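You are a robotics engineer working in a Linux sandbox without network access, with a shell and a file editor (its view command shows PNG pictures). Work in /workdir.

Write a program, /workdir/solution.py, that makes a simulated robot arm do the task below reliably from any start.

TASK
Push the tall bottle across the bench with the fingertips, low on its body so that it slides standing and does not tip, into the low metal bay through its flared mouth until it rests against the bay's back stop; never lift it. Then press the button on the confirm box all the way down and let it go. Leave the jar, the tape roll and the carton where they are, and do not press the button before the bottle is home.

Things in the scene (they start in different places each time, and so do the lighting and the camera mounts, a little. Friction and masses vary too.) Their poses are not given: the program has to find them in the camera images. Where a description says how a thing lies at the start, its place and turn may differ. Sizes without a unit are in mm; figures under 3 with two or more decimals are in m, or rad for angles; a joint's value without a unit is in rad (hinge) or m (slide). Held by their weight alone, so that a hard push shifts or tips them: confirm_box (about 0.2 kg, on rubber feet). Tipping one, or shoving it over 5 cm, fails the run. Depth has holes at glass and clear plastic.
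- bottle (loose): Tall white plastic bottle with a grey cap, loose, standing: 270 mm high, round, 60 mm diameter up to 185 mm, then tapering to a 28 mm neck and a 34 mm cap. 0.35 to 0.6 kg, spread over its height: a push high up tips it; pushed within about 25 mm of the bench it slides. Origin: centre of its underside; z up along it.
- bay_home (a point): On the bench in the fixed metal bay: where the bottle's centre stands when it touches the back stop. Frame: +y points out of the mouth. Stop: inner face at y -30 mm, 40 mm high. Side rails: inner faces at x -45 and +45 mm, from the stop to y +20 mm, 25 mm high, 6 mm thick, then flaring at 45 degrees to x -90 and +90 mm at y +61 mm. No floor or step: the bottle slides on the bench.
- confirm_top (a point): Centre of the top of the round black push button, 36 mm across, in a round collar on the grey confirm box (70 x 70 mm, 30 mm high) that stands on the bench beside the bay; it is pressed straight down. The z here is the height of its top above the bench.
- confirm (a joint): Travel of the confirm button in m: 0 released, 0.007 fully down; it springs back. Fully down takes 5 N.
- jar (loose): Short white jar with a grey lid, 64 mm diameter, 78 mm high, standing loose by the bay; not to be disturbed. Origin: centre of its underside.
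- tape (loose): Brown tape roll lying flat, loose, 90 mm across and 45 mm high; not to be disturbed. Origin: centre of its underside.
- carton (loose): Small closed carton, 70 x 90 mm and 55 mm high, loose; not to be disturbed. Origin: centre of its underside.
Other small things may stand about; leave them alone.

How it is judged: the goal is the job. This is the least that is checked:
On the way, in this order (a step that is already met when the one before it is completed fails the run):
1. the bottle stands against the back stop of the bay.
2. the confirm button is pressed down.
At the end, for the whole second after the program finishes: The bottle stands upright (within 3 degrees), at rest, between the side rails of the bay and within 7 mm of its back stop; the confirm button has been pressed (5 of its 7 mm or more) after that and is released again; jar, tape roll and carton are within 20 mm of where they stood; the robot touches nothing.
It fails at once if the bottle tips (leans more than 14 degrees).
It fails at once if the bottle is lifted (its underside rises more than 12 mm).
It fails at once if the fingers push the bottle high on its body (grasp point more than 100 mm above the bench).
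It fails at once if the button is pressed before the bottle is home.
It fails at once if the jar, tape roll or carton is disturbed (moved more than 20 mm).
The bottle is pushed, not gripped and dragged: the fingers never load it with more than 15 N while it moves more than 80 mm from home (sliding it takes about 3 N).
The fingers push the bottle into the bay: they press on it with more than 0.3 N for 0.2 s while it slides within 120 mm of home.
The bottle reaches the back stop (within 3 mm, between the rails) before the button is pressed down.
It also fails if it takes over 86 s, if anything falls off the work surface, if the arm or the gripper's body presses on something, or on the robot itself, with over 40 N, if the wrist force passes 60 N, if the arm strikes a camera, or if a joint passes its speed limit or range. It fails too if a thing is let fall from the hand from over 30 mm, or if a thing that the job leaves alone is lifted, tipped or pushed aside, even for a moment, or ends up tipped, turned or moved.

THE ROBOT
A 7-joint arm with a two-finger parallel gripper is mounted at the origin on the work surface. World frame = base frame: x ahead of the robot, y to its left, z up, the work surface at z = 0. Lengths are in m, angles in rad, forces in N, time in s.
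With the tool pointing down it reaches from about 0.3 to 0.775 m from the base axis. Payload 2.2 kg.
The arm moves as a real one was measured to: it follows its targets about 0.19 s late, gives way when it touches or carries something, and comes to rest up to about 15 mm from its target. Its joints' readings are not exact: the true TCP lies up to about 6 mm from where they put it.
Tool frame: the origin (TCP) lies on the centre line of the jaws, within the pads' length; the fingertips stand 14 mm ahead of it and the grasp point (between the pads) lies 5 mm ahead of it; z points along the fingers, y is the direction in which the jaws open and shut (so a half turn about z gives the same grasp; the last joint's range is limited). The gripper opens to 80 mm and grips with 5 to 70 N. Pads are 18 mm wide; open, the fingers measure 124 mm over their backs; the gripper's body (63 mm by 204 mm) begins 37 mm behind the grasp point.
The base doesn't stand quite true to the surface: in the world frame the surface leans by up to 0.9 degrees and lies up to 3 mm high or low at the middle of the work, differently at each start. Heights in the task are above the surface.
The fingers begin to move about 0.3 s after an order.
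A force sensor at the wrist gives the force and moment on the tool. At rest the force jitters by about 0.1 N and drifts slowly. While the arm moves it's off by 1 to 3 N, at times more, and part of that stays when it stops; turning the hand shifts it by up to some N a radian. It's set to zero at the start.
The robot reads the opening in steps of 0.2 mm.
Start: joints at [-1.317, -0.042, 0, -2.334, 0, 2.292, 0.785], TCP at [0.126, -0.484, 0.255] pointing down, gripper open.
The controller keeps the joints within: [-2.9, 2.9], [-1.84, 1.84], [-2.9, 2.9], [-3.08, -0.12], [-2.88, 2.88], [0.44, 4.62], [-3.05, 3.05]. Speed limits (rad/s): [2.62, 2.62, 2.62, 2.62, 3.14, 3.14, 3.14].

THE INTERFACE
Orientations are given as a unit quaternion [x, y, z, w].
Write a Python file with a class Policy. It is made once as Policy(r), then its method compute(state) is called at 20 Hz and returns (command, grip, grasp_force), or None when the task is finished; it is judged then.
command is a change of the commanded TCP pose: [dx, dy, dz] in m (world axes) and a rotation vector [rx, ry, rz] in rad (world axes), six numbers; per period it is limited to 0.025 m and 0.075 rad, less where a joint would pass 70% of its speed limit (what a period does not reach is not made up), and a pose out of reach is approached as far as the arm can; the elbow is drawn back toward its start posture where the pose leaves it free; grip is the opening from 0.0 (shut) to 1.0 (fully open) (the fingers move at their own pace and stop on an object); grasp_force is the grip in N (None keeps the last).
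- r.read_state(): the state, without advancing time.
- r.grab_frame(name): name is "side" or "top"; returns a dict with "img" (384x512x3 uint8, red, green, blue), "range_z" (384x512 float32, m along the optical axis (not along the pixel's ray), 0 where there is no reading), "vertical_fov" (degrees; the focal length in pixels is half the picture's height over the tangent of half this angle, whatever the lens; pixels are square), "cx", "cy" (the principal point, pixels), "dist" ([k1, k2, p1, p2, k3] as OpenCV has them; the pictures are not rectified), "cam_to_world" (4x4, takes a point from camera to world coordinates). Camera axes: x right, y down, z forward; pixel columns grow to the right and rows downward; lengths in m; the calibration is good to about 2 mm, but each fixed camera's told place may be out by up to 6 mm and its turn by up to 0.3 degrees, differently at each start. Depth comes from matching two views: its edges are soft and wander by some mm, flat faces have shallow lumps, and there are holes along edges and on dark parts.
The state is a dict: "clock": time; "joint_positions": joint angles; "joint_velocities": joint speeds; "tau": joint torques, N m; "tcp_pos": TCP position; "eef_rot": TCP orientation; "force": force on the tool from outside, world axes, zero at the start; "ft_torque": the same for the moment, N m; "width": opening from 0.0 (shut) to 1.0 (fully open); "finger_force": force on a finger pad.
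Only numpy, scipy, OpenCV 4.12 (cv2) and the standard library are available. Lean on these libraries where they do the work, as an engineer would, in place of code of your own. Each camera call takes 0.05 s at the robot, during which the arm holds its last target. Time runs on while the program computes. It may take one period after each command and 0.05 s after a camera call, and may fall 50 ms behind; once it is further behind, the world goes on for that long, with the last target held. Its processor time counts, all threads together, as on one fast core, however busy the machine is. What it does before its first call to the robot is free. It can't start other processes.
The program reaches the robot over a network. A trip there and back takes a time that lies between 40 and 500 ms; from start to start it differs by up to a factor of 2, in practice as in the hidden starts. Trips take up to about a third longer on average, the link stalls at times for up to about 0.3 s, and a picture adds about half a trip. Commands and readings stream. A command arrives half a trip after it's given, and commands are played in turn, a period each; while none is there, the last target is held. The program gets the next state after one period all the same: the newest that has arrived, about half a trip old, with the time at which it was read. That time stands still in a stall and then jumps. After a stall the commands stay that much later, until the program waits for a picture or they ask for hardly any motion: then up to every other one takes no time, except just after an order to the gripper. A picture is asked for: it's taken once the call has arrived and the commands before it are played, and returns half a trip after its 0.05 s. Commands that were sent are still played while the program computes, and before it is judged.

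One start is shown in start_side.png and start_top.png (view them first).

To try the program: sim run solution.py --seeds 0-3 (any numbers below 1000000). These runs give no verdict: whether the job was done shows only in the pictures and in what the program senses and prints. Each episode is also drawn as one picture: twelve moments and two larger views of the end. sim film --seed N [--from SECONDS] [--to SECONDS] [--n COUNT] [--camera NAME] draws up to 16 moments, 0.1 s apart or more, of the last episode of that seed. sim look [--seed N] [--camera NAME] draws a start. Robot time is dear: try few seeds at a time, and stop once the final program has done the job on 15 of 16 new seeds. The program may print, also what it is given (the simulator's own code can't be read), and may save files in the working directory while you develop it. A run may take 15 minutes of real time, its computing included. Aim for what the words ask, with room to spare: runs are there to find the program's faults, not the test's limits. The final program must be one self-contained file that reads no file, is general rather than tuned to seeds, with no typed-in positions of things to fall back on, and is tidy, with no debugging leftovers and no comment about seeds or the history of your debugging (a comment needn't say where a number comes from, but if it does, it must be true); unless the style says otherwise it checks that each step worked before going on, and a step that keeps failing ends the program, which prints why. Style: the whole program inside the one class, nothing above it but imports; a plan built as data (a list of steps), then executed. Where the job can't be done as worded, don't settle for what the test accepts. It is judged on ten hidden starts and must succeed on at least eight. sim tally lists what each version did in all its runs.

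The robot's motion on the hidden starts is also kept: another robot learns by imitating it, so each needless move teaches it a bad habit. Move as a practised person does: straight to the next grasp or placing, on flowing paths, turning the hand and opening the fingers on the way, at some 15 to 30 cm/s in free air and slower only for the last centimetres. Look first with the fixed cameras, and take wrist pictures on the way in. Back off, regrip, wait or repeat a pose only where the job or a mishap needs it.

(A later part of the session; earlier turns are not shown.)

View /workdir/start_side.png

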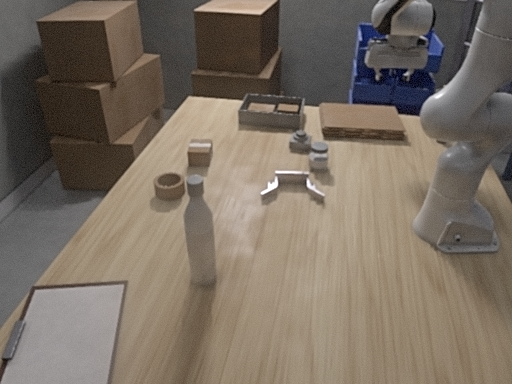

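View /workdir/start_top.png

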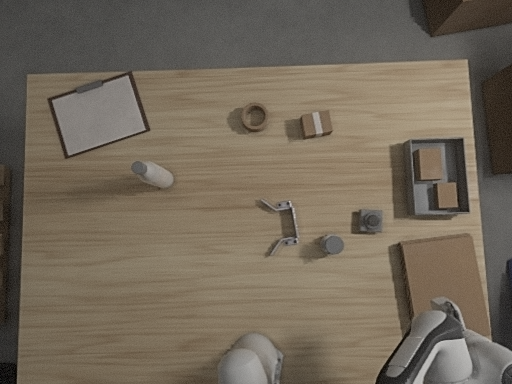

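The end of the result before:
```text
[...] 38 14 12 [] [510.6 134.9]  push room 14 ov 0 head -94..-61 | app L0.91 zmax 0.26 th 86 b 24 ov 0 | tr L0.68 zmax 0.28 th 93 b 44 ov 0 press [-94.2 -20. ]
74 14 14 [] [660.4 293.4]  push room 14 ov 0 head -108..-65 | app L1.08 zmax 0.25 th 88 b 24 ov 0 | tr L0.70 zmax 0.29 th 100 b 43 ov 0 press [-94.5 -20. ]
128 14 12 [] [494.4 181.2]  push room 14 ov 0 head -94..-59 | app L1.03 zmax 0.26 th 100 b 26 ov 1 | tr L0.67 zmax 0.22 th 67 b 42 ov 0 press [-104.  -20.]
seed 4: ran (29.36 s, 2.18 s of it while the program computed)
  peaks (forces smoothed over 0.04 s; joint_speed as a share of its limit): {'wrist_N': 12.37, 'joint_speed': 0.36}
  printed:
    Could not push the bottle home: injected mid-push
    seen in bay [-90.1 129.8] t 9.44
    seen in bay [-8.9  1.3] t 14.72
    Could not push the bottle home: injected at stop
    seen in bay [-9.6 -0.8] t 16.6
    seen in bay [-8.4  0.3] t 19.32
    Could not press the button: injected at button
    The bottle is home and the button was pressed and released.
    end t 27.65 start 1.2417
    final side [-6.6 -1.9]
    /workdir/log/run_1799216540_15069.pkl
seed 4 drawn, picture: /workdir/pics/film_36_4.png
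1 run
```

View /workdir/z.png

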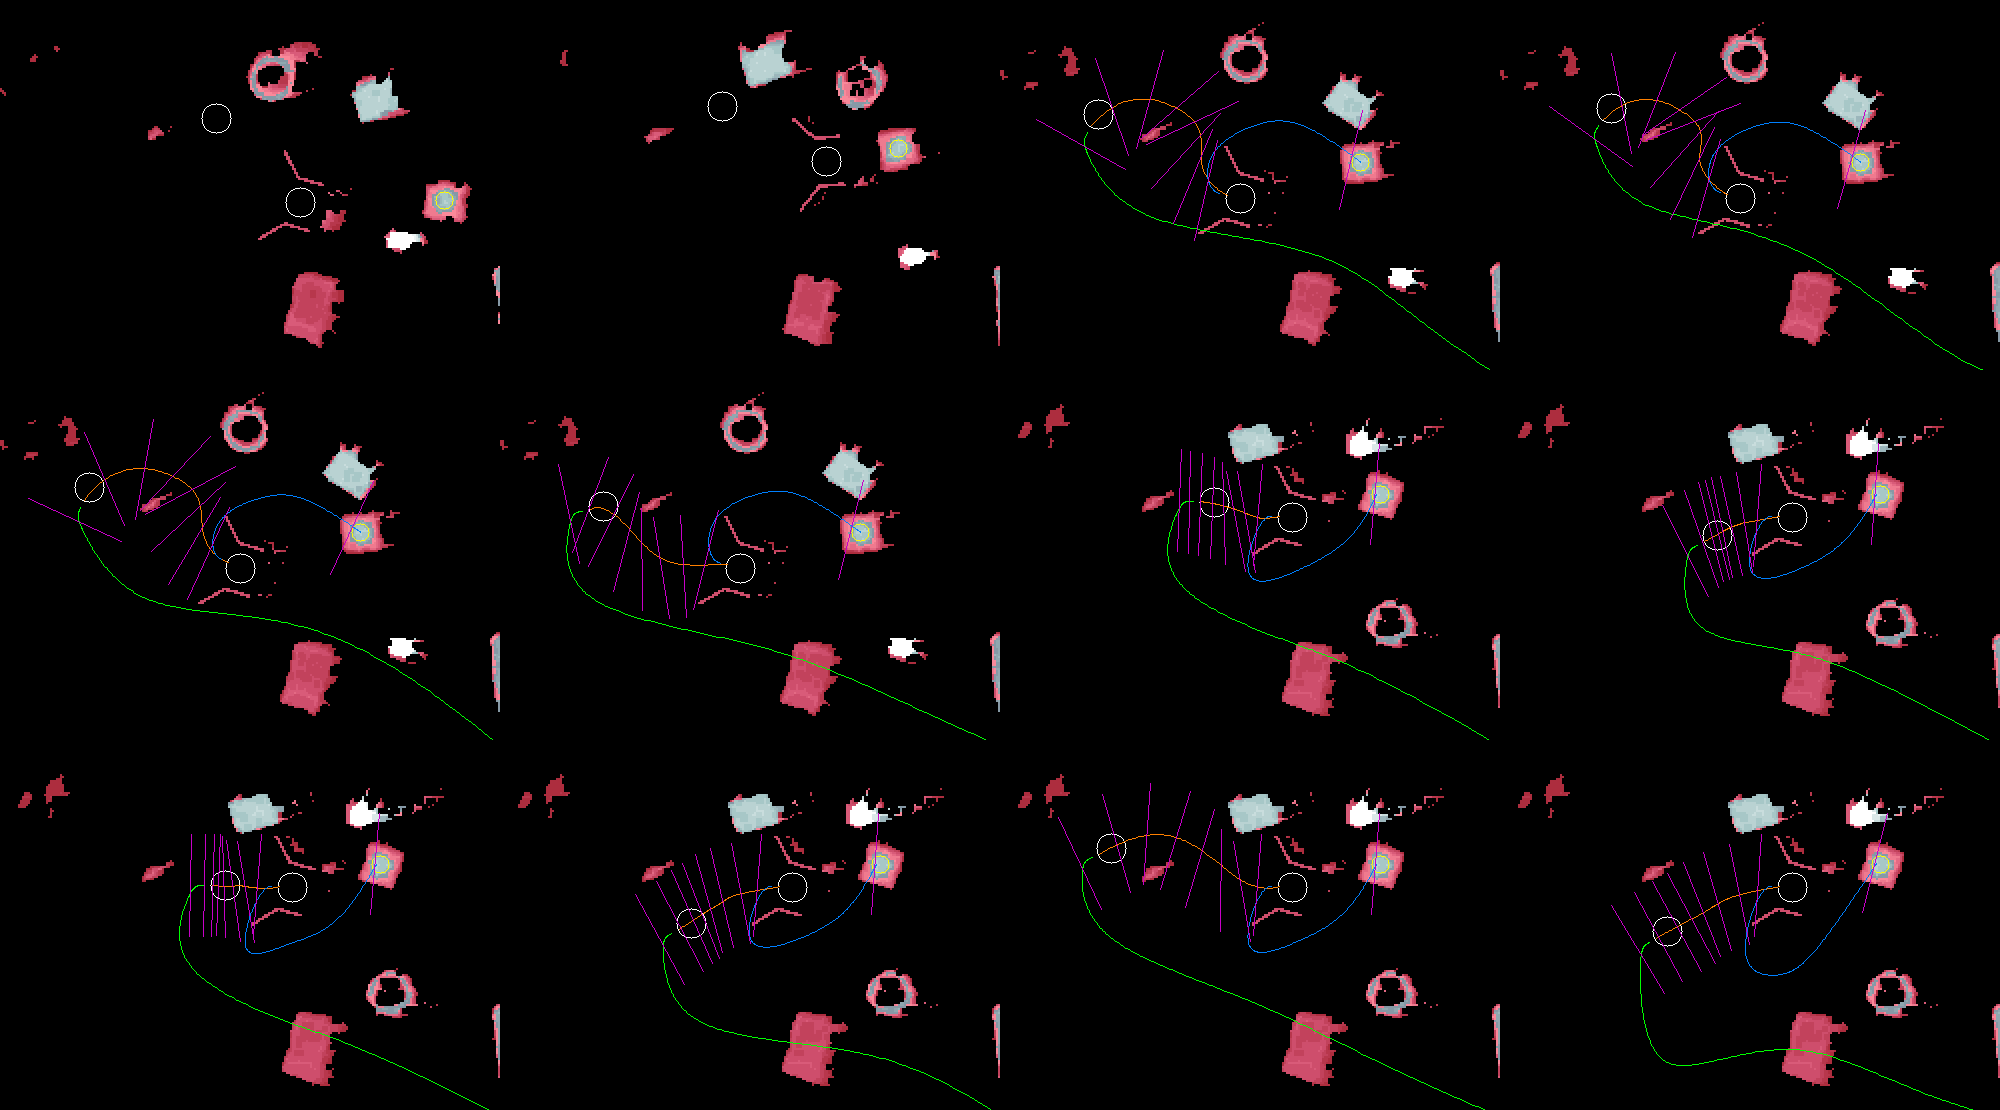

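```bash
cd /workdir; cat solution.py | sed -n 1,215p; awk 'length>120{print FILENAME": "FNR": "length}' solution.py
```

```bash
cd /workdir; cat solution.py | sed -n '345,$p'
```

```text
import cv2
import numpy as np
from scipy import ndimage
from scipy.interpolate import BSpline
from scipy.optimize import least_squares, minimize
from scipy.spatial.transform import Rotation


class Policy:
    """Push the bottle into the bay, then press the confirm button.

    The hand leans back from the bottle and cradles its foot between the two
    half-open fingertips, so that the bottle can be steered round other things.

    A pose is [x, y, h, heading, lean]: the point between the fingertips (h above
    the bench), the way the hand faces, and how far its body leans back from that.
    """

    class Failed(Exception):
        """A step did not do what it was meant to."""

    PERIOD = 0.05
    TRIES = 3

    # The things. The bay's walls are centre lines in its own frame, with heights.
    BOTTLE_RADIUS, BOTTLE_HEIGHT = 0.030, 0.270
    BOTTLE_PROFILE = ([0.0, 0.185, 0.24, 0.27], [0.030, 0.030, 0.017, 0.017])
    BAY_STOP = [((-0.048, -0.033), (0.048, -0.033), 0.040)]
    BAY_RAILS = [((-0.048, -0.030), (-0.048, 0.019), 0.025), ((0.048, -0.030), (0.048, 0.019), 0.025),
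                 ((-0.048, 0.019), (-0.091, 0.060), 0.025), ((0.048, 0.019), (0.091, 0.060), 0.025)]
    BOX_HEIGHT, BUTTON_TRAVEL = 0.030, 0.007

    # The robot. A row of the hand is: distance behind the tips, half thickness, half width.
    TIP_AHEAD, PAD_HALF, TIP_ROUNDING, FULL_OPENING = 0.014, 0.009, 0.004, 0.080
    HAND_ROWS = [(0.0, 0.009, 0.027), (0.025, 0.010, 0.040), (0.046, 0.020, 0.102), (0.080, 0.025, 0.102)]
    SHOULDER = np.array([0.0, 0.0, 0.333])
    UPPER_ARM, FOREARM, WRIST_OFFSET, WRIST_TO_TIP = 0.327, 0.393, 0.088, 0.219
    REACH = (0.36, 0.688)
    # Each link: length, offset and twist in quarter turns (modified Denavit-Hartenberg).
    LINKS = [(0, 0.333, 0), (0, 0, -1), (0, 0.316, 1), (0.0825, 0, 1), (-0.0825, 0.384, -1), (0, 0, 1), (0.088, 0, 1)]
    # How it follows its targets: springs and dampers at the joints and at the hand, and joint friction.
    JOINT_STIFFNESS, HAND_STIFFNESS = np.diag([40, 30, 50, 25, 35, 25, 10]), np.repeat([280, 19], 3)
    JOINT_DAMPING, HAND_DAMPING = np.diag([4, 6, 5, 5, 3, 2, 1]), np.repeat([14, 2], 3)
    FRICTION = np.array([0.45, 0.6, 0.55, 0.47, 0.7, 0.75, 0.35])
    LAG, COMPLIANCE = 0.12, 0.0012

    # The push and the press.
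    GAP, PUSH_HEIGHT, PUSH_LEAN = 0.036, 0.018, np.radians(36)
    MAX_SKEW = np.radians(20)
    STANDOFF, HOVER, SEARCH = 0.032, 0.022, 0.020
    AIR_SPEED, PUSH_SPEED, TOUCH_SPEED, FEEL_SPEED = 0.28, 0.11, 0.045, 0.025
    TURN_SPEED, ELBOW_SPEED, ACCELERATION = 1.15, 0.75, 0.5
    BEARING_FORCE, SEAT_FORCE, PRESS_FORCE, JAM_FORCE = 1.5, 4.0, 8.0, 14.0

    # The map of the bench.
    MAP_ORIGIN, MAP_SHAPE, CELL = np.array([0.1, -0.6]), (200, 300), 0.004

    def __init__(self, r):
        self.r = r
        self.rays = {}
        self.random = np.random.default_rng(0)
        self.hand = self.hand_points(0.022, (1,))
        self.rough_hand = self.hand_points(0.05, (-1, 1))
        self.state = None
        self.grip = 1.0
        self.sent = None
        self.trail = []
        self.trim = np.zeros(3)
        self.stray = 0.0
        self.sense = np.zeros(7)
        self.program = self.execute()

    # ------------------------------------------------------------------ the plan

    def steps(self):
        """The job, with what to do before another try at each step that fails."""
        return [
            dict(name="find the things", do=self.survey, recover=[]),
            dict(name="plan the moves", do=self.plan_moves, recover=[self.survey]),
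            dict(name="push the bottle home", do=self.push_home, recover=[self.back_off, self.plan_moves]),
            dict(name="press the button", do=self.press_button, recover=[self.let_go, self.aim_again]),
            dict(name="let the button go", do=self.let_go, recover=[]),
        ]

    def execute(self):
        for step in self.steps():
            for attempt in range(self.TRIES):
                try:
                    for action in (step["recover"] if attempt else []) + [step["do"]]:
                        yield from action() or ()
                    break
                except self.Failed as why:
                    print(f"Could not {step['name']}: {why}")
            else:
                print(f"Giving up after {self.TRIES} tries to {step['name']}.")
                return
        print("The bottle is home and the button was pressed and released.")

    def compute(self, state):
        self.state = state
        return next(self.program, None)

    def require(self, condition, otherwise):
        if not condition:
            raise self.Failed(otherwise)

    def require_free(self):
        self.require(np.linalg.norm(self.state["force"]) < self.JAM_FORCE, "the hand ran into something")
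        self.require(self.stray < 0.025, "the arm left its path")

    # ----------------------------------------------------------------- the steps

    def survey(self):
        """Find the bench, the bottle, the bay, the button and whatever is in the way."""
        top, side = self.look("top"), self.look("side")
        from_top = self.find_cap(top)
        from_side = self.find_body(side, from_top)
        # The two cameras err independently, so the truth is likeliest halfway between them.
        self.top_shift = (from_side - from_top) / 2
        top["points"][..., :2] += self.top_shift
        side["points"][..., :2] -= self.top_shift
        self.bottle = from_top + self.top_shift
        # The bench's level is known about as well as the cameras can measure it.
        self.bench = (top["plane"] + side["plane"]) / 2 * [1.0, 1.0, 0.6]
        self.home, self.bay_turn = self.find_bay(top)
        self.button = self.find_button(top)
        self.map_obstacles([top, side])

    def plan_moves(self):
        if self.sent is None:
            self.sent = self.tcp()
            facing = -self.sent[1].as_matrix()[:, 0]
            self.pose = np.r_[self.tip(), np.arctan2(facing[1], facing[0]) % (2 * np.pi) - 2 * np.pi, 0.0]
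        self.push = self.plan_push()
        first, last = self.push[0], self.push[-1]
        self.approach = self.plan_swing(
            [self.pose],
            [self.moved(first, -self.STANDOFF - 0.01, 0.05), self.moved(first, -self.STANDOFF),
             self.moved(first, -self.STANDOFF / 2)], self.bottle)
        self.press = self.plan_press()
        self.transfer = self.plan_swing(
            [self.moved(last, -0.015), self.moved(last, -0.04, 0.01)],
            [self.moved(self.press, up=0.08), self.moved(self.press, up=self.HOVER)], self.home)

    def push_home(self):
        """Swing in behind the bottle and push it, in one motion, until the stop is felt."""
        self.grip = self.GAP / self.FULL_OPENING
        end = self.push[-1]
        inward = -self.unit(self.bay_turn + np.pi / 2)
        beyond = end + np.r_[inward * 2.5 * self.SEARCH, 0, 0, 0]
        gone = np.r_[0, np.cumsum(np.linalg.norm(np.diff(self.push[:, :2], axis=0), axis=1))]
        speed = np.where(gone < 0.008, self.TOUCH_SPEED, self.PUSH_SPEED)
        speed[gone > gone[-1] - 0.008] = self.FEEL_SPEED
        route = self.timed([(self.approach, self.AIR_SPEED), (self.push, speed), ([beyond], self.FEEL_SPEED)])
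        readings, unloaded = [], None
        for pose in route:
            force, tip = self.state["force"], self.tip()
            readings.append(force)
            if unloaded is None and np.linalg.norm(tip - self.push[0, :3]) < 0.015:
                unloaded = np.median(readings[-8:], axis=0)
            self.require_free()
            to_go = (end[:2] - tip[:2]) @ inward
            if unloaded is None or np.linalg.norm(end[:2] - tip[:2]) > self.SEARCH and to_go > 0:
                sliding = np.median(readings[-12:], axis=0)
            elif (sliding - force)[:2] @ inward > self.SEAT_FORCE and self.tip_velocity()[:2] @ inward < 0.008:
                break
            yield self.command(pose, bearing=None if unloaded is None else force[2] - unloaded[2])
        else:
            raise self.Failed("the back stop was not felt")
        across, out = self.in_bay(self.see_bottle())
        self.require(abs(across) < 0.02 and abs(out) < 0.009,
                     f"it stands {out * 1000:.0f} mm out and {across * 1000:.0f} mm across")

    def back_off(self):
        """Draw the hand clear of the bottle, let it settle, and see where the bottle stands now."""
        start = np.r_[self.tip(), self.pose[3:]]
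        clear = self.moved(start, -self.STANDOFF, 0.05)
        yield from self.follow([([self.moved(start, -self.STANDOFF / 2, 0.003), clear], self.PUSH_SPEED)], steer=False)
        for _ in range(12):
            yield self.command(clear, steer=False)
        # If the controller dropped some of the orders, its target is no longer where it is thought to be.
        missing = self.difference(self.tcp(), self.tcp_at(clear))
        if np.linalg.norm(missing[:3]) > 0.015:
            self.sent = self.sent[0] + missing[:3], Rotation.from_rotvec(missing[3:]) * self.sent[1]
            self.pose = np.r_[self.tip(), clear[3:]]
        self.trail, self.stray = [], 0.0
        self.bottle = self.see_bottle()

    def press_button(self):
        """Swing over to the button, shutting the fingers on the way, and press until it bottoms."""
        route = self.timed([(self.transfer, self.AIR_SPEED), ([self.moved(self.press, up=0.006)], self.TOUCH_SPEED),
                            ([self.moved(self.press, up=-3 * self.SEARCH)], self.FEEL_SPEED)])
        readings, descent = [], []
        for pose in route:
            tip, force = self.tip(), self.state["force"][2]
            off = tip - self.press[:3]
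            if np.linalg.norm(tip[:2] - self.push[-1, :2]) > 0.02:
                self.grip = 0.0
            if off[2] > 0.012 or np.linalg.norm(off[:2]) > 0.03:
                readings.append(force)
                if self.grip == 0:
                    self.require_free()
            else:
                descent.append((force - np.median(readings[-8:] or force), off[2]))
                self.require(off[2] > -1.25 * self.SEARCH, "the fingers missed it")
                if descent[-1][0] > self.PRESS_FORCE:
                    break
            yield self.command(pose, steer=not descent or off[2] > 0)
        else:
            raise self.Failed("nothing was felt")
        travel = min([height for load, height in descent if load < 1.2], default=0.012) - off[2]
        self.require(travel > 0.0045, f"it gave only {travel * 1000:.1f} mm")

    def let_go(self):
        """Lift straight off the button."""
solution.py: 410: 123
solution.py: 504: 122
solution.py: 508: 122
solution.py: 606: 121
solution.py: 669: 121
```

```text
        total, count = (cv2.GaussianBlur(np.bincount(cells, weights, np.prod(self.MAP_SHAPE))
                                         .reshape(self.MAP_SHAPE), (3, 3), 0.5)
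                        for weights in (points[inside, 2], np.ones(len(cells))))
        return (total / np.maximum(count, 1e-6)).astype(np.float32)

    def wall_distance(self, xy, walls=None):
        """Distance from points in the bay's frame to the nearest of its walls."""
        nearest = np.inf
        for start, end, _ in walls or self.BAY_STOP + self.BAY_RAILS:
            along, offset = np.subtract(end, start), xy - start
            share = np.clip(offset @ along / (along @ along), 0, 1)
            nearest = np.minimum(nearest, np.linalg.norm(offset - share[..., None] * along, axis=-1))
        return nearest

    def map_obstacles(self, views):
        """Tabulate the distance to everything on the bench but the bottle, layer by layer."""
        heights = np.zeros(np.prod(self.MAP_SHAPE), np.float32)
        for view in views:
            points = view["points"]
            raised = view["valid"] & (points[..., 2] > 0.008)
            bottle = raised & (np.linalg.norm(points[..., :2] - self.bottle, axis=-1) < self.BOTTLE_RADIUS + 0.008)
            # Depth smears behind tall edges, and single raised pixels are noise.
            raised &= ~ndimage.binary_dilation(bottle | (points[..., 2] > 0.16), iterations=3)
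            labels, _ = ndimage.label(raised, np.ones((3, 3)))
            points = points[raised & (np.bincount(labels.ravel())[labels] >= 6)]
            points = points[self.wall_distance(self.in_bay(points[:, :2])) > 0.016]
            inside, cells = self.cells(points[:, :2])
            np.maximum.at(heights, cells, points[inside, 2] + self.CELL)
        heights = heights.reshape(self.MAP_SHAPE)
        heights = cv2.morphologyEx(heights, cv2.MORPH_CLOSE, np.ones((3, 3)))
        grid = self.in_bay(self.MAP_ORIGIN + np.moveaxis(np.indices(self.MAP_SHAPE), 0, -1) * self.CELL)
        for wall in self.BAY_RAILS:
            heights[self.wall_distance(grid, [wall]) < 0.003] = wall[2]

        def spread(free):
            return cv2.distanceTransform(free.astype(np.uint8), cv2.DIST_L2, cv2.DIST_MASK_PRECISE).clip(0, 25)

        flat = np.stack([spread(heights <= layer * self.CELL) for layer in range(int(heights.max() / self.CELL) + 10)])
        squared = flat ** 2
        # Room above a thing counts for more than room beside it, as heights are known better.
        for rise in range(1, 10):
            squared[rise:] = np.minimum(squared[rise:], flat[:-rise] ** 2 + (1.4 * rise) ** 2)
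        self.room = np.sqrt(squared) * self.CELL

    # ------------------------------------------------------------------ geometry

    @staticmethod
    def unit(angle):
        return np.stack([np.cos(angle), np.sin(angle)], axis=-1)

    @staticmethod
    def turned(xy, angle):
        return xy @ np.array([[np.cos(angle), np.sin(angle)], [-np.sin(angle), np.cos(angle)]])

    def in_bay(self, xy):
        return self.turned(xy - self.home, -self.bay_turn)

    def moved(self, pose, ahead=0.0, up=0.0):
        pose = pose + [0, 0, up, 0, 0]
        pose[..., :2] += ahead * self.unit(pose[..., 3])
        return pose

    @staticmethod
    def axes(poses):
        """The tool's x, y and z axes as rows. Its x faces backward, which centres the last joint."""
        c, s, upright, leaning = np.cos(poses[..., 3]), np.sin(poses[..., 3]), np.cos(poses[..., 4]), np.sin(poses[..., 4])
        return np.stack([-c * upright, -s * upright, -leaning, -s, c, 0 * c, c * leaning, s * leaning, -upright],
                        axis=-1).reshape(poses.shape[:-1] + (3, 3))

    @staticmethod
    def spline(controls, count):
        """Points along the cubic B-spline of the control points (the last axis but one)."""
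        n = controls.shape[-2]
        knots = np.r_[0, 0, 0, np.linspace(0, 1, n - 2), 1, 1, 1]
        return BSpline(knots, np.eye(n), 3)(np.linspace(0, 1, count)) @ controls

    def hand_points(self, spacing, faces):
        """Points on the hand in the tool's axes, from the tips. Face 1 is the underside when it leans back."""
        return np.array([(face * thick, y, -back) for back, thick, wide in self.HAND_ROWS for face in faces
                         for y in np.linspace(-wide, wide, int(2 * wide / spacing) + 1)])

    def wrist(self, poses):
        """Balls that cover the wrist, elbow up, and how far the arm has to stretch."""
        def normalised(v):
            return v / np.linalg.norm(v, axis=-1, keepdims=True)

        pointing = self.axes(poses)[..., 2, :]
        head = poses[..., :3] - self.WRIST_TO_TIP * pointing
        forearm = self.SHOULDER - head
        for _ in range(3):
            offset = normalised(forearm - pointing * np.sum(forearm * pointing, axis=-1, keepdims=True))
            centre = head + self.WRIST_OFFSET * offset
            stretch = np.linalg.norm(self.SHOULDER - centre, axis=-1, keepdims=True)
            inward = (self.SHOULDER - centre) / stretch
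            bend = np.arccos(np.clip((stretch ** 2 + self.FOREARM ** 2 - self.UPPER_ARM ** 2)
                                     / (2 * stretch * self.FOREARM), -1, 0.999)) + 0.21
            forearm = np.cos(bend) * inward + np.sin(bend) * normalised([0, 0, 1] - inward * inward[..., 2:])
        left = np.cross(pointing, offset)
        balls = [head + 0.085 * pointing, head, centre, centre + 0.07 * left, centre + 0.08 * left + 0.1 * forearm]
        return np.stack(balls, axis=-2), np.array([0.05, 0.055, 0.055, 0.06, 0.04]), stretch[..., 0]

    def room_at(self, points):
        index = np.concatenate([points[..., 2:], points[..., :2] - self.MAP_ORIGIN], axis=-1) / self.CELL
        room = np.full(points.shape[:-1], 0.1)
        low = index[..., 0] < len(self.room)
        room[low] = ndimage.map_coordinates(self.room, index[low].T, order=1, mode="nearest")
        return room

    def room_to_bottle(self, points, bottle):
        beside = np.linalg.norm(points[..., :2] - bottle, axis=-1) - np.interp(points[..., 2], *self.BOTTLE_PROFILE)
        above = points[..., 2] - self.BOTTLE_HEIGHT
        return np.hypot(np.maximum(beside, 0), np.maximum(above, 0)) + np.minimum(np.maximum(beside, above), 0)

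    def overreach(self, stretch):
        return np.maximum(stretch - self.REACH[1], self.REACH[0] - stretch).clip(0)

    def hazards(self, poses, bottle, hand):
        """For each pose: the room left to the things, the room left to the bottle, and the overreach."""
        hand = poses[..., None, :3] + hand @ self.axes(poses)
        balls, radii, stretch = self.wrist(poses)
        to_bottle = np.minimum(self.room_to_bottle(hand, bottle).min(axis=-1),
                               (self.room_to_bottle(balls, bottle) - radii).min(axis=-1))
        return self.room_at(hand).min(axis=-1), to_bottle, self.overreach(stretch)

    # ------------------------------------------------------------------ planning

    @staticmethod
    def shortfall(room, wanted):
        return (1 - room / wanted).clip(0) ** 3

    def optimise(self, cost, spans, samples, starts):
        """Minimise a batch cost within +-spans: sample widely, then descend from the best samples."""
        n = len(spans)
        trials = self.random.uniform(-1, 1, (samples, n)) * self.random.uniform(0.2, 1, (samples, 1))
        trials[0] = 0

        def with_gradient(x):
            values = np.log(cost((x + 1e-3 * np.vstack([np.zeros(n), np.eye(n)])) * spans))
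            return values[0], (values[1:] - values[0]) / 1e-3

        results = [minimize(with_gradient, x, jac=True, method="SLSQP", bounds=[(-1, 1)] * n,
                            options=dict(maxiter=22, ftol=3e-4))
                   for x in trials[np.argsort(cost(trials * spans))[:starts]]]
        return min(results, key=lambda result: result.fun).x * spans

    def plan_push(self):
        """Hand poses that take the bottle home on a short, smooth track that keeps clear of things.

        The hand may face a little to one side of the track (the skew); the fingertips still cradle the bottle.
        """
        outward = self.unit(self.bay_turn + np.pi / 2)
        chord = self.home - self.bottle
        length, frame = np.linalg.norm(chord), np.array([chord, [-chord[1], chord[0]]])
        behind = (np.sqrt(self.BOTTLE_RADIUS ** 2 - (self.GAP / 2) ** 2)
                  + self.PAD_HALF * np.cos(self.PUSH_LEAN) - self.TIP_ROUNDING)
        inward_heading = (self.bay_turn + np.pi) % (2 * np.pi) - 1.5 * np.pi

        def hold(track, heading):
            return np.stack([*np.moveaxis(track - behind * self.unit(heading), -1, 0),
                             np.full_like(heading, self.PUSH_HEIGHT), heading, np.full_like(heading, self.PUSH_LEAN)], -1)

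        across, out = self.in_bay(self.bottle)
        if abs(across) < 0.02 and abs(out) < 0.04:
            return hold(self.bottle - np.linspace(0, max(out, 0.001), 20)[:, None] * outward, np.full(20, inward_heading))

        def build(x, count):
            lead_in = self.home + outward * min(0.045, length / 4) * (1 + x[:, 6:7])
            controls = np.stack([self.bottle + 0 * lead_in]
                                + [self.bottle + (lead_in - self.bottle) * (i + 1) / 4 + x[:, 2 * i:2 * i + 2] @ frame
                                   for i in range(3)] + [lead_in, self.home + 0 * lead_in], axis=1)
            track = self.spline(controls, count)
            tangent = self.turned(np.gradient(track, axis=1), -inward_heading)
            course = inward_heading + np.unwrap(np.arctan2(tangent[..., 1], tangent[..., 0]))
            skew = self.spline(x[:, 7:, None], count)[..., 0]
            return track, course, skew, hold(track, course + skew)

        def assess(track, poses):
            poses = np.concatenate([self.moved(poses[:, :1], -self.STANDOFF), poses[:, 1:]], axis=1)
            things = self.room_at(poses[..., None, :3] + self.hand @ self.axes(poses)).min(axis=-1)
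            bottle = self.room_at(np.dstack([track, np.zeros(track.shape[:2])])) - self.BOTTLE_RADIUS
            return things, bottle, self.overreach(self.wrist(poses)[2])

        def cost(x):
            track, course, skew, poses = build(x, 36)
            things, bottle, overreach = assess(track, poses)
            step = np.linalg.norm(np.diff(track, axis=1), axis=-1) + 1e-5
            bending = (np.diff(course) ** 2 + np.diff(poses[..., 3]) ** 2) / step
            wanted = np.interp(np.linalg.norm(track - self.home, axis=-1), [0.05, 0.13], [0.014, 0.028])
            risk = self.shortfall(things, 0.026) + self.shortfall(bottle, wanted) + (overreach / 0.015) ** 2
            return (step.sum(axis=1) + 0.003 * bending.sum(axis=1) + 0.3 * (skew ** 2).mean(axis=1)
                    + 40 * (step * (risk[:, 1:] + risk[:, :-1]) / 2).sum(axis=1) + 1.5 * risk[:, 0])

        best = self.optimise(cost, np.r_[[0.15, 0.45] * 3, 0.5, [self.MAX_SKEW] * 4, self.MAX_SKEW / 2], 400, 3)
        track, _, _, poses = build(best[None], 120)
        things, bottle, overreach = assess(track, poses)
        self.require(overreach.max() < 0.024, "the bottle is out of reach")
        self.require(min(things.min(), bottle.min()) > 0, "there is no clear way to push the bottle")
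        return poses[0]

    def plan_swing(self, leaving, arriving, bottle):
        """A short free-air curve, round or over the bottle, from the given first to the given last control poses."""
        start, goal = leaving[-1], arriving[0]
        size = min(np.linalg.norm(goal[:3] - start[:3]) / 0.2, 1.0)

        def build(x, count):
            middle = start + (goal - start) * np.array([[0.25], [0.5], [0.75]]) + size * x.reshape(-1, 3, 5)
            return self.spline(np.concatenate([np.tile(leaving, (len(x), 1, 1)), middle,
                                               np.tile(arriving, (len(x), 1, 1))], axis=1), count)

        def margin(poses):
            from_ends = np.minimum(np.linalg.norm(poses[..., :3] - leaving[0][:3], axis=-1),
                                   np.linalg.norm(poses[..., :3] - arriving[-1][:3], axis=-1))
            return np.minimum(0.01 + from_ends / 2, 0.06)

        def cost(x):
            poses = build(x, 32)
            things, to_bottle, overreach = self.hazards(poses, bottle, self.rough_hand)
            change = np.diff(poses * [1, 1, 1, 0.12, 0.12], axis=1)
            step = np.linalg.norm(change, axis=-1) + 1e-6
            bending = (np.diff(change / step[..., None], axis=1) ** 2).sum(axis=-1) / (step[:, 1:] + step[:, :-1])
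            wanted = margin(poses)
            risk = (self.shortfall(things, np.minimum(wanted, 0.048)) + self.shortfall(to_bottle, wanted)
                    + self.shortfall(poses[..., 2], wanted * 1.5) + (overreach / 0.02) ** 2)
            return (step.sum(axis=1) + 0.004 * bending.sum(axis=1)
                    + 60 * (step * (risk[:, 1:] + risk[:, :-1]) / 2).sum(axis=1))

        poses = build(self.optimise(cost, np.tile([0.3, 0.3, 0.35, 0.7, 0.5], 3), 150, 2)[None], 200)[0]
        things, to_bottle, overreach = self.hazards(poses, bottle, self.hand_points(0.01, (-1, 1)))
        self.require(np.all(np.minimum(things, to_bottle) > (margin(poses) - 0.012) / 2.5)
                     and overreach.max() < 0.027, "there is no clear way for the hand")
        return poses

    def plan_press(self):
        """The pose on the button: as upright as the bottle and the things beside it allow."""
        heading, lean = (a.ravel() for a in np.meshgrid(self.push[-1, 3] + np.radians(np.arange(-80, 81, 10)),
                                                        np.radians(np.arange(-35, 1, 5))))
        # A leaning fingertip presses with its edge, so that edge goes to the button's centre.
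        edge = self.PAD_HALF * np.sign(lean) * np.cos(lean)
        poses = np.c_[self.button[:2] + edge[:, None] * self.unit(heading),
                      self.button[2] + self.PAD_HALF * abs(np.sin(lean)), heading, lean]
        down = poses - [0, 0, self.BUTTON_TRAVEL, 0, 0]
        hand = self.hand_points(0.015, (-1, 1))
        things, to_bottle, overreach = self.hazards(down, self.home, hand[hand[:, 2] < -0.04])
        cost = (30 * (self.shortfall(things, 0.035) + self.shortfall(to_bottle, 0.06)) + (overreach / 0.01) ** 2
                + lean ** 2 + 0.3 * (heading - self.push[-1, 3]) ** 2)
        best = cost.argmin()
        self.require(min(things[best], to_bottle[best]) > 0.003, "there is no room for the hand at the button")
        return poses[best]

    # -------------------------------------------------------------------- moving

    def timed(self, legs):
        """One pose a period, from the present pose along legs of (poses, speed), easing in and out."""
        poses = np.vstack([self.pose] + [leg for leg, _ in legs])
        speeds = np.concatenate([np.broadcast_to(speed, len(leg)) for leg, speed in legs])
        scale = [1, 1, 1, 0.05, 0.05]
        gone = np.r_[0, np.cumsum(np.linalg.norm(np.diff(poses * scale, axis=0), axis=1) + 1e-9)]
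        marks, step = np.linspace(0, gone[-1], int(gone[-1] / 0.002) + 3, retstep=True)
        path = np.column_stack([np.interp(marks, gone, column) for column in poses.T])
        slope = np.gradient(ndimage.gaussian_filter1d(path, 2, axis=0, mode="nearest"), step, axis=0)
        stretch = np.minimum(self.wrist(path)[2], self.UPPER_ARM + self.FOREARM - 0.002)
        elbow = np.arccos((self.UPPER_ARM ** 2 + self.FOREARM ** 2 - stretch ** 2) / (2 * self.UPPER_ARM * self.FOREARM))
        curvature = np.linalg.norm(np.gradient(slope[:, :3], step, axis=0), axis=1)
        speed = np.minimum.reduce([speeds[np.searchsorted(gone[1:-1], marks)],
                                   self.TURN_SPEED / (np.linalg.norm(slope[:, 3:], axis=1) + 1e-9),
                                   self.ELBOW_SPEED / (abs(np.gradient(elbow, step)) + 1e-9),
                                   np.sqrt(self.ACCELERATION / (curvature + 1e-9))])
        speed[[0, -1]] = 0
        gain = 2 * self.ACCELERATION * marks
        speed = np.sqrt(np.minimum(np.minimum.accumulate(speed ** 2 - gain) + gain,
                                   np.minimum.accumulate((speed ** 2 + gain)[::-1])[::-1] - gain).clip(0))
        times = np.r_[0, np.cumsum(2 * step / (speed[1:] + speed[:-1]))]
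        ticks = np.arange(self.PERIOD, times[-1] + 2 * self.PERIOD, self.PERIOD)
        route = np.column_stack([np.interp(ticks, times, column) for column in path.T])
        return ndimage.uniform_filter1d(route, 3, axis=0, mode="nearest")

    def follow(self, legs, steer=True):
        for pose in self.timed(legs):
            yield self.command(pose, steer)

    def tcp(self):
        return np.array(self.state["tcp_pos"]), Rotation.from_quat(self.state["eef_rot"])

    def tip(self):
        """The point between the fingertips as the joints report it, its height taken from the bench."""
        position, rotation = self.tcp()
        tip = position + rotation.apply([0, 0, self.TIP_AHEAD])
        return tip - [0, 0, self.plane_terms(tip) @ self.bench]

    def jacobian(self, joints):
        frame, axes, origins = np.eye(4), [], []
        for (length, offset, twist), angle in zip(self.LINKS, joints):
            c, s, ct, st = np.cos(angle), np.sin(angle), 1 - abs(twist), twist
            frame = frame @ [[c, -s, 0, length], [s * ct, c * ct, -st, -offset * st],
                             [s * st, c * st, ct, offset * ct], [0, 0, 0, 1]]
            axes.append(frame[:3, 2])
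            origins.append(frame[:3, 3])
        tcp = origins[-1] + (self.WRIST_TO_TIP - self.TIP_AHEAD) * axes[-1]
        return np.hstack([np.cross(axes, tcp - np.array(origins)), axes]).T

    def tip_velocity(self):
        return self.jacobian(self.state["joint_positions"])[:3] @ self.state["joint_velocities"]

    def tcp_at(self, pose):
        axes = self.axes(pose)
        position = pose[:3] - self.TIP_AHEAD * axes[2] + [0, 0, self.plane_terms(pose) @ self.bench]
        return position, Rotation.from_matrix(axes.T)

    @staticmethod
    def difference(to, start):
        return np.r_[to[0] - start[0], (to[1] * start[1].inv()).as_rotvec()]

    def lead(self, target):
        """How far to lead the target so that friction is taken up and all joints lag alike."""
        joints = self.state["joint_positions"]
        gap = self.difference(target, self.tcp())
        jacobian = self.jacobian(joints + np.linalg.pinv(self.jacobian(joints), 0.02) @ gap)
        inverse = np.linalg.pinv(jacobian, 0.02)
        elbow_drift = (np.eye(7) - inverse @ jacobian) @ self.state["joint_velocities"] * self.PERIOD
        turning = inverse @ self.difference(target, self.tcp_at(self.pose)) + elbow_drift
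        self.sense = np.clip(self.sense + np.clip(turning / 0.001, -0.4, 0.4), -1, 1)
        speeds = turning / self.PERIOD
        stiffness = self.JOINT_STIFFNESS + jacobian.T * self.HAND_STIFFNESS @ jacobian
        damping = self.JOINT_DAMPING + jacobian.T * self.HAND_DAMPING @ jacobian
        return jacobian @ (np.linalg.solve(stiffness, self.FRICTION * self.sense + damping @ speeds) - self.LAG * speeds)

    def steer(self, bearing):
        """Trim out the arm's sag. Only the error across the recent path counts: along it, it is mostly delay.

        The pads cling to the bottle and would tilt it if they rose. So while they are on it their height
        is left free within a band, and is trimmed to keep them bearing lightly down.
        """
        if len(self.trail) < 10:
            return
        tip = self.tip()
        wanted, trims = np.array(self.trail).transpose(1, 0, 2)
        along, offset = np.diff(wanted, axis=0), tip - wanted[:-1]
        share = np.clip(np.sum(offset * along, axis=1) / (np.sum(along ** 2, axis=1) + 1e-12), 0, 1)
        errors = offset - share[:, None] * along
        nearest = np.linalg.norm(errors, axis=1).argmin()
        error = errors[nearest]
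        self.stray = np.linalg.norm(error)
        if bearing is not None:
            error[2] += (self.BEARING_FORCE - bearing) * self.COMPLIANCE - np.clip(error[2], -0.004, 0.003)
        self.trim = np.clip(self.trim + 0.15 * (trims[nearest] - error - self.trim), -0.015, 0.015)

    def command(self, pose, steer=True, bearing=None):
        """The order that moves the commanded pose on to the given one."""
        if steer:
            self.steer(bearing)
        target = self.tcp_at(pose)
        lead = self.lead(target)
        self.pose = pose
        self.trail = self.trail[-35:] + [(pose[:3], self.trim)]
        shift, turn = np.split(self.difference(target, self.sent) + lead + np.r_[self.trim, 0, 0, 0], 2)
        shift *= 0.024 / max(np.linalg.norm(shift), 0.024)
        turn *= 0.072 / max(np.linalg.norm(turn), 0.072)
        self.sent = self.sent[0] + shift, Rotation.from_rotvec(turn) * self.sent[1]
        return np.r_[shift, turn], self.grip, 20.0
```

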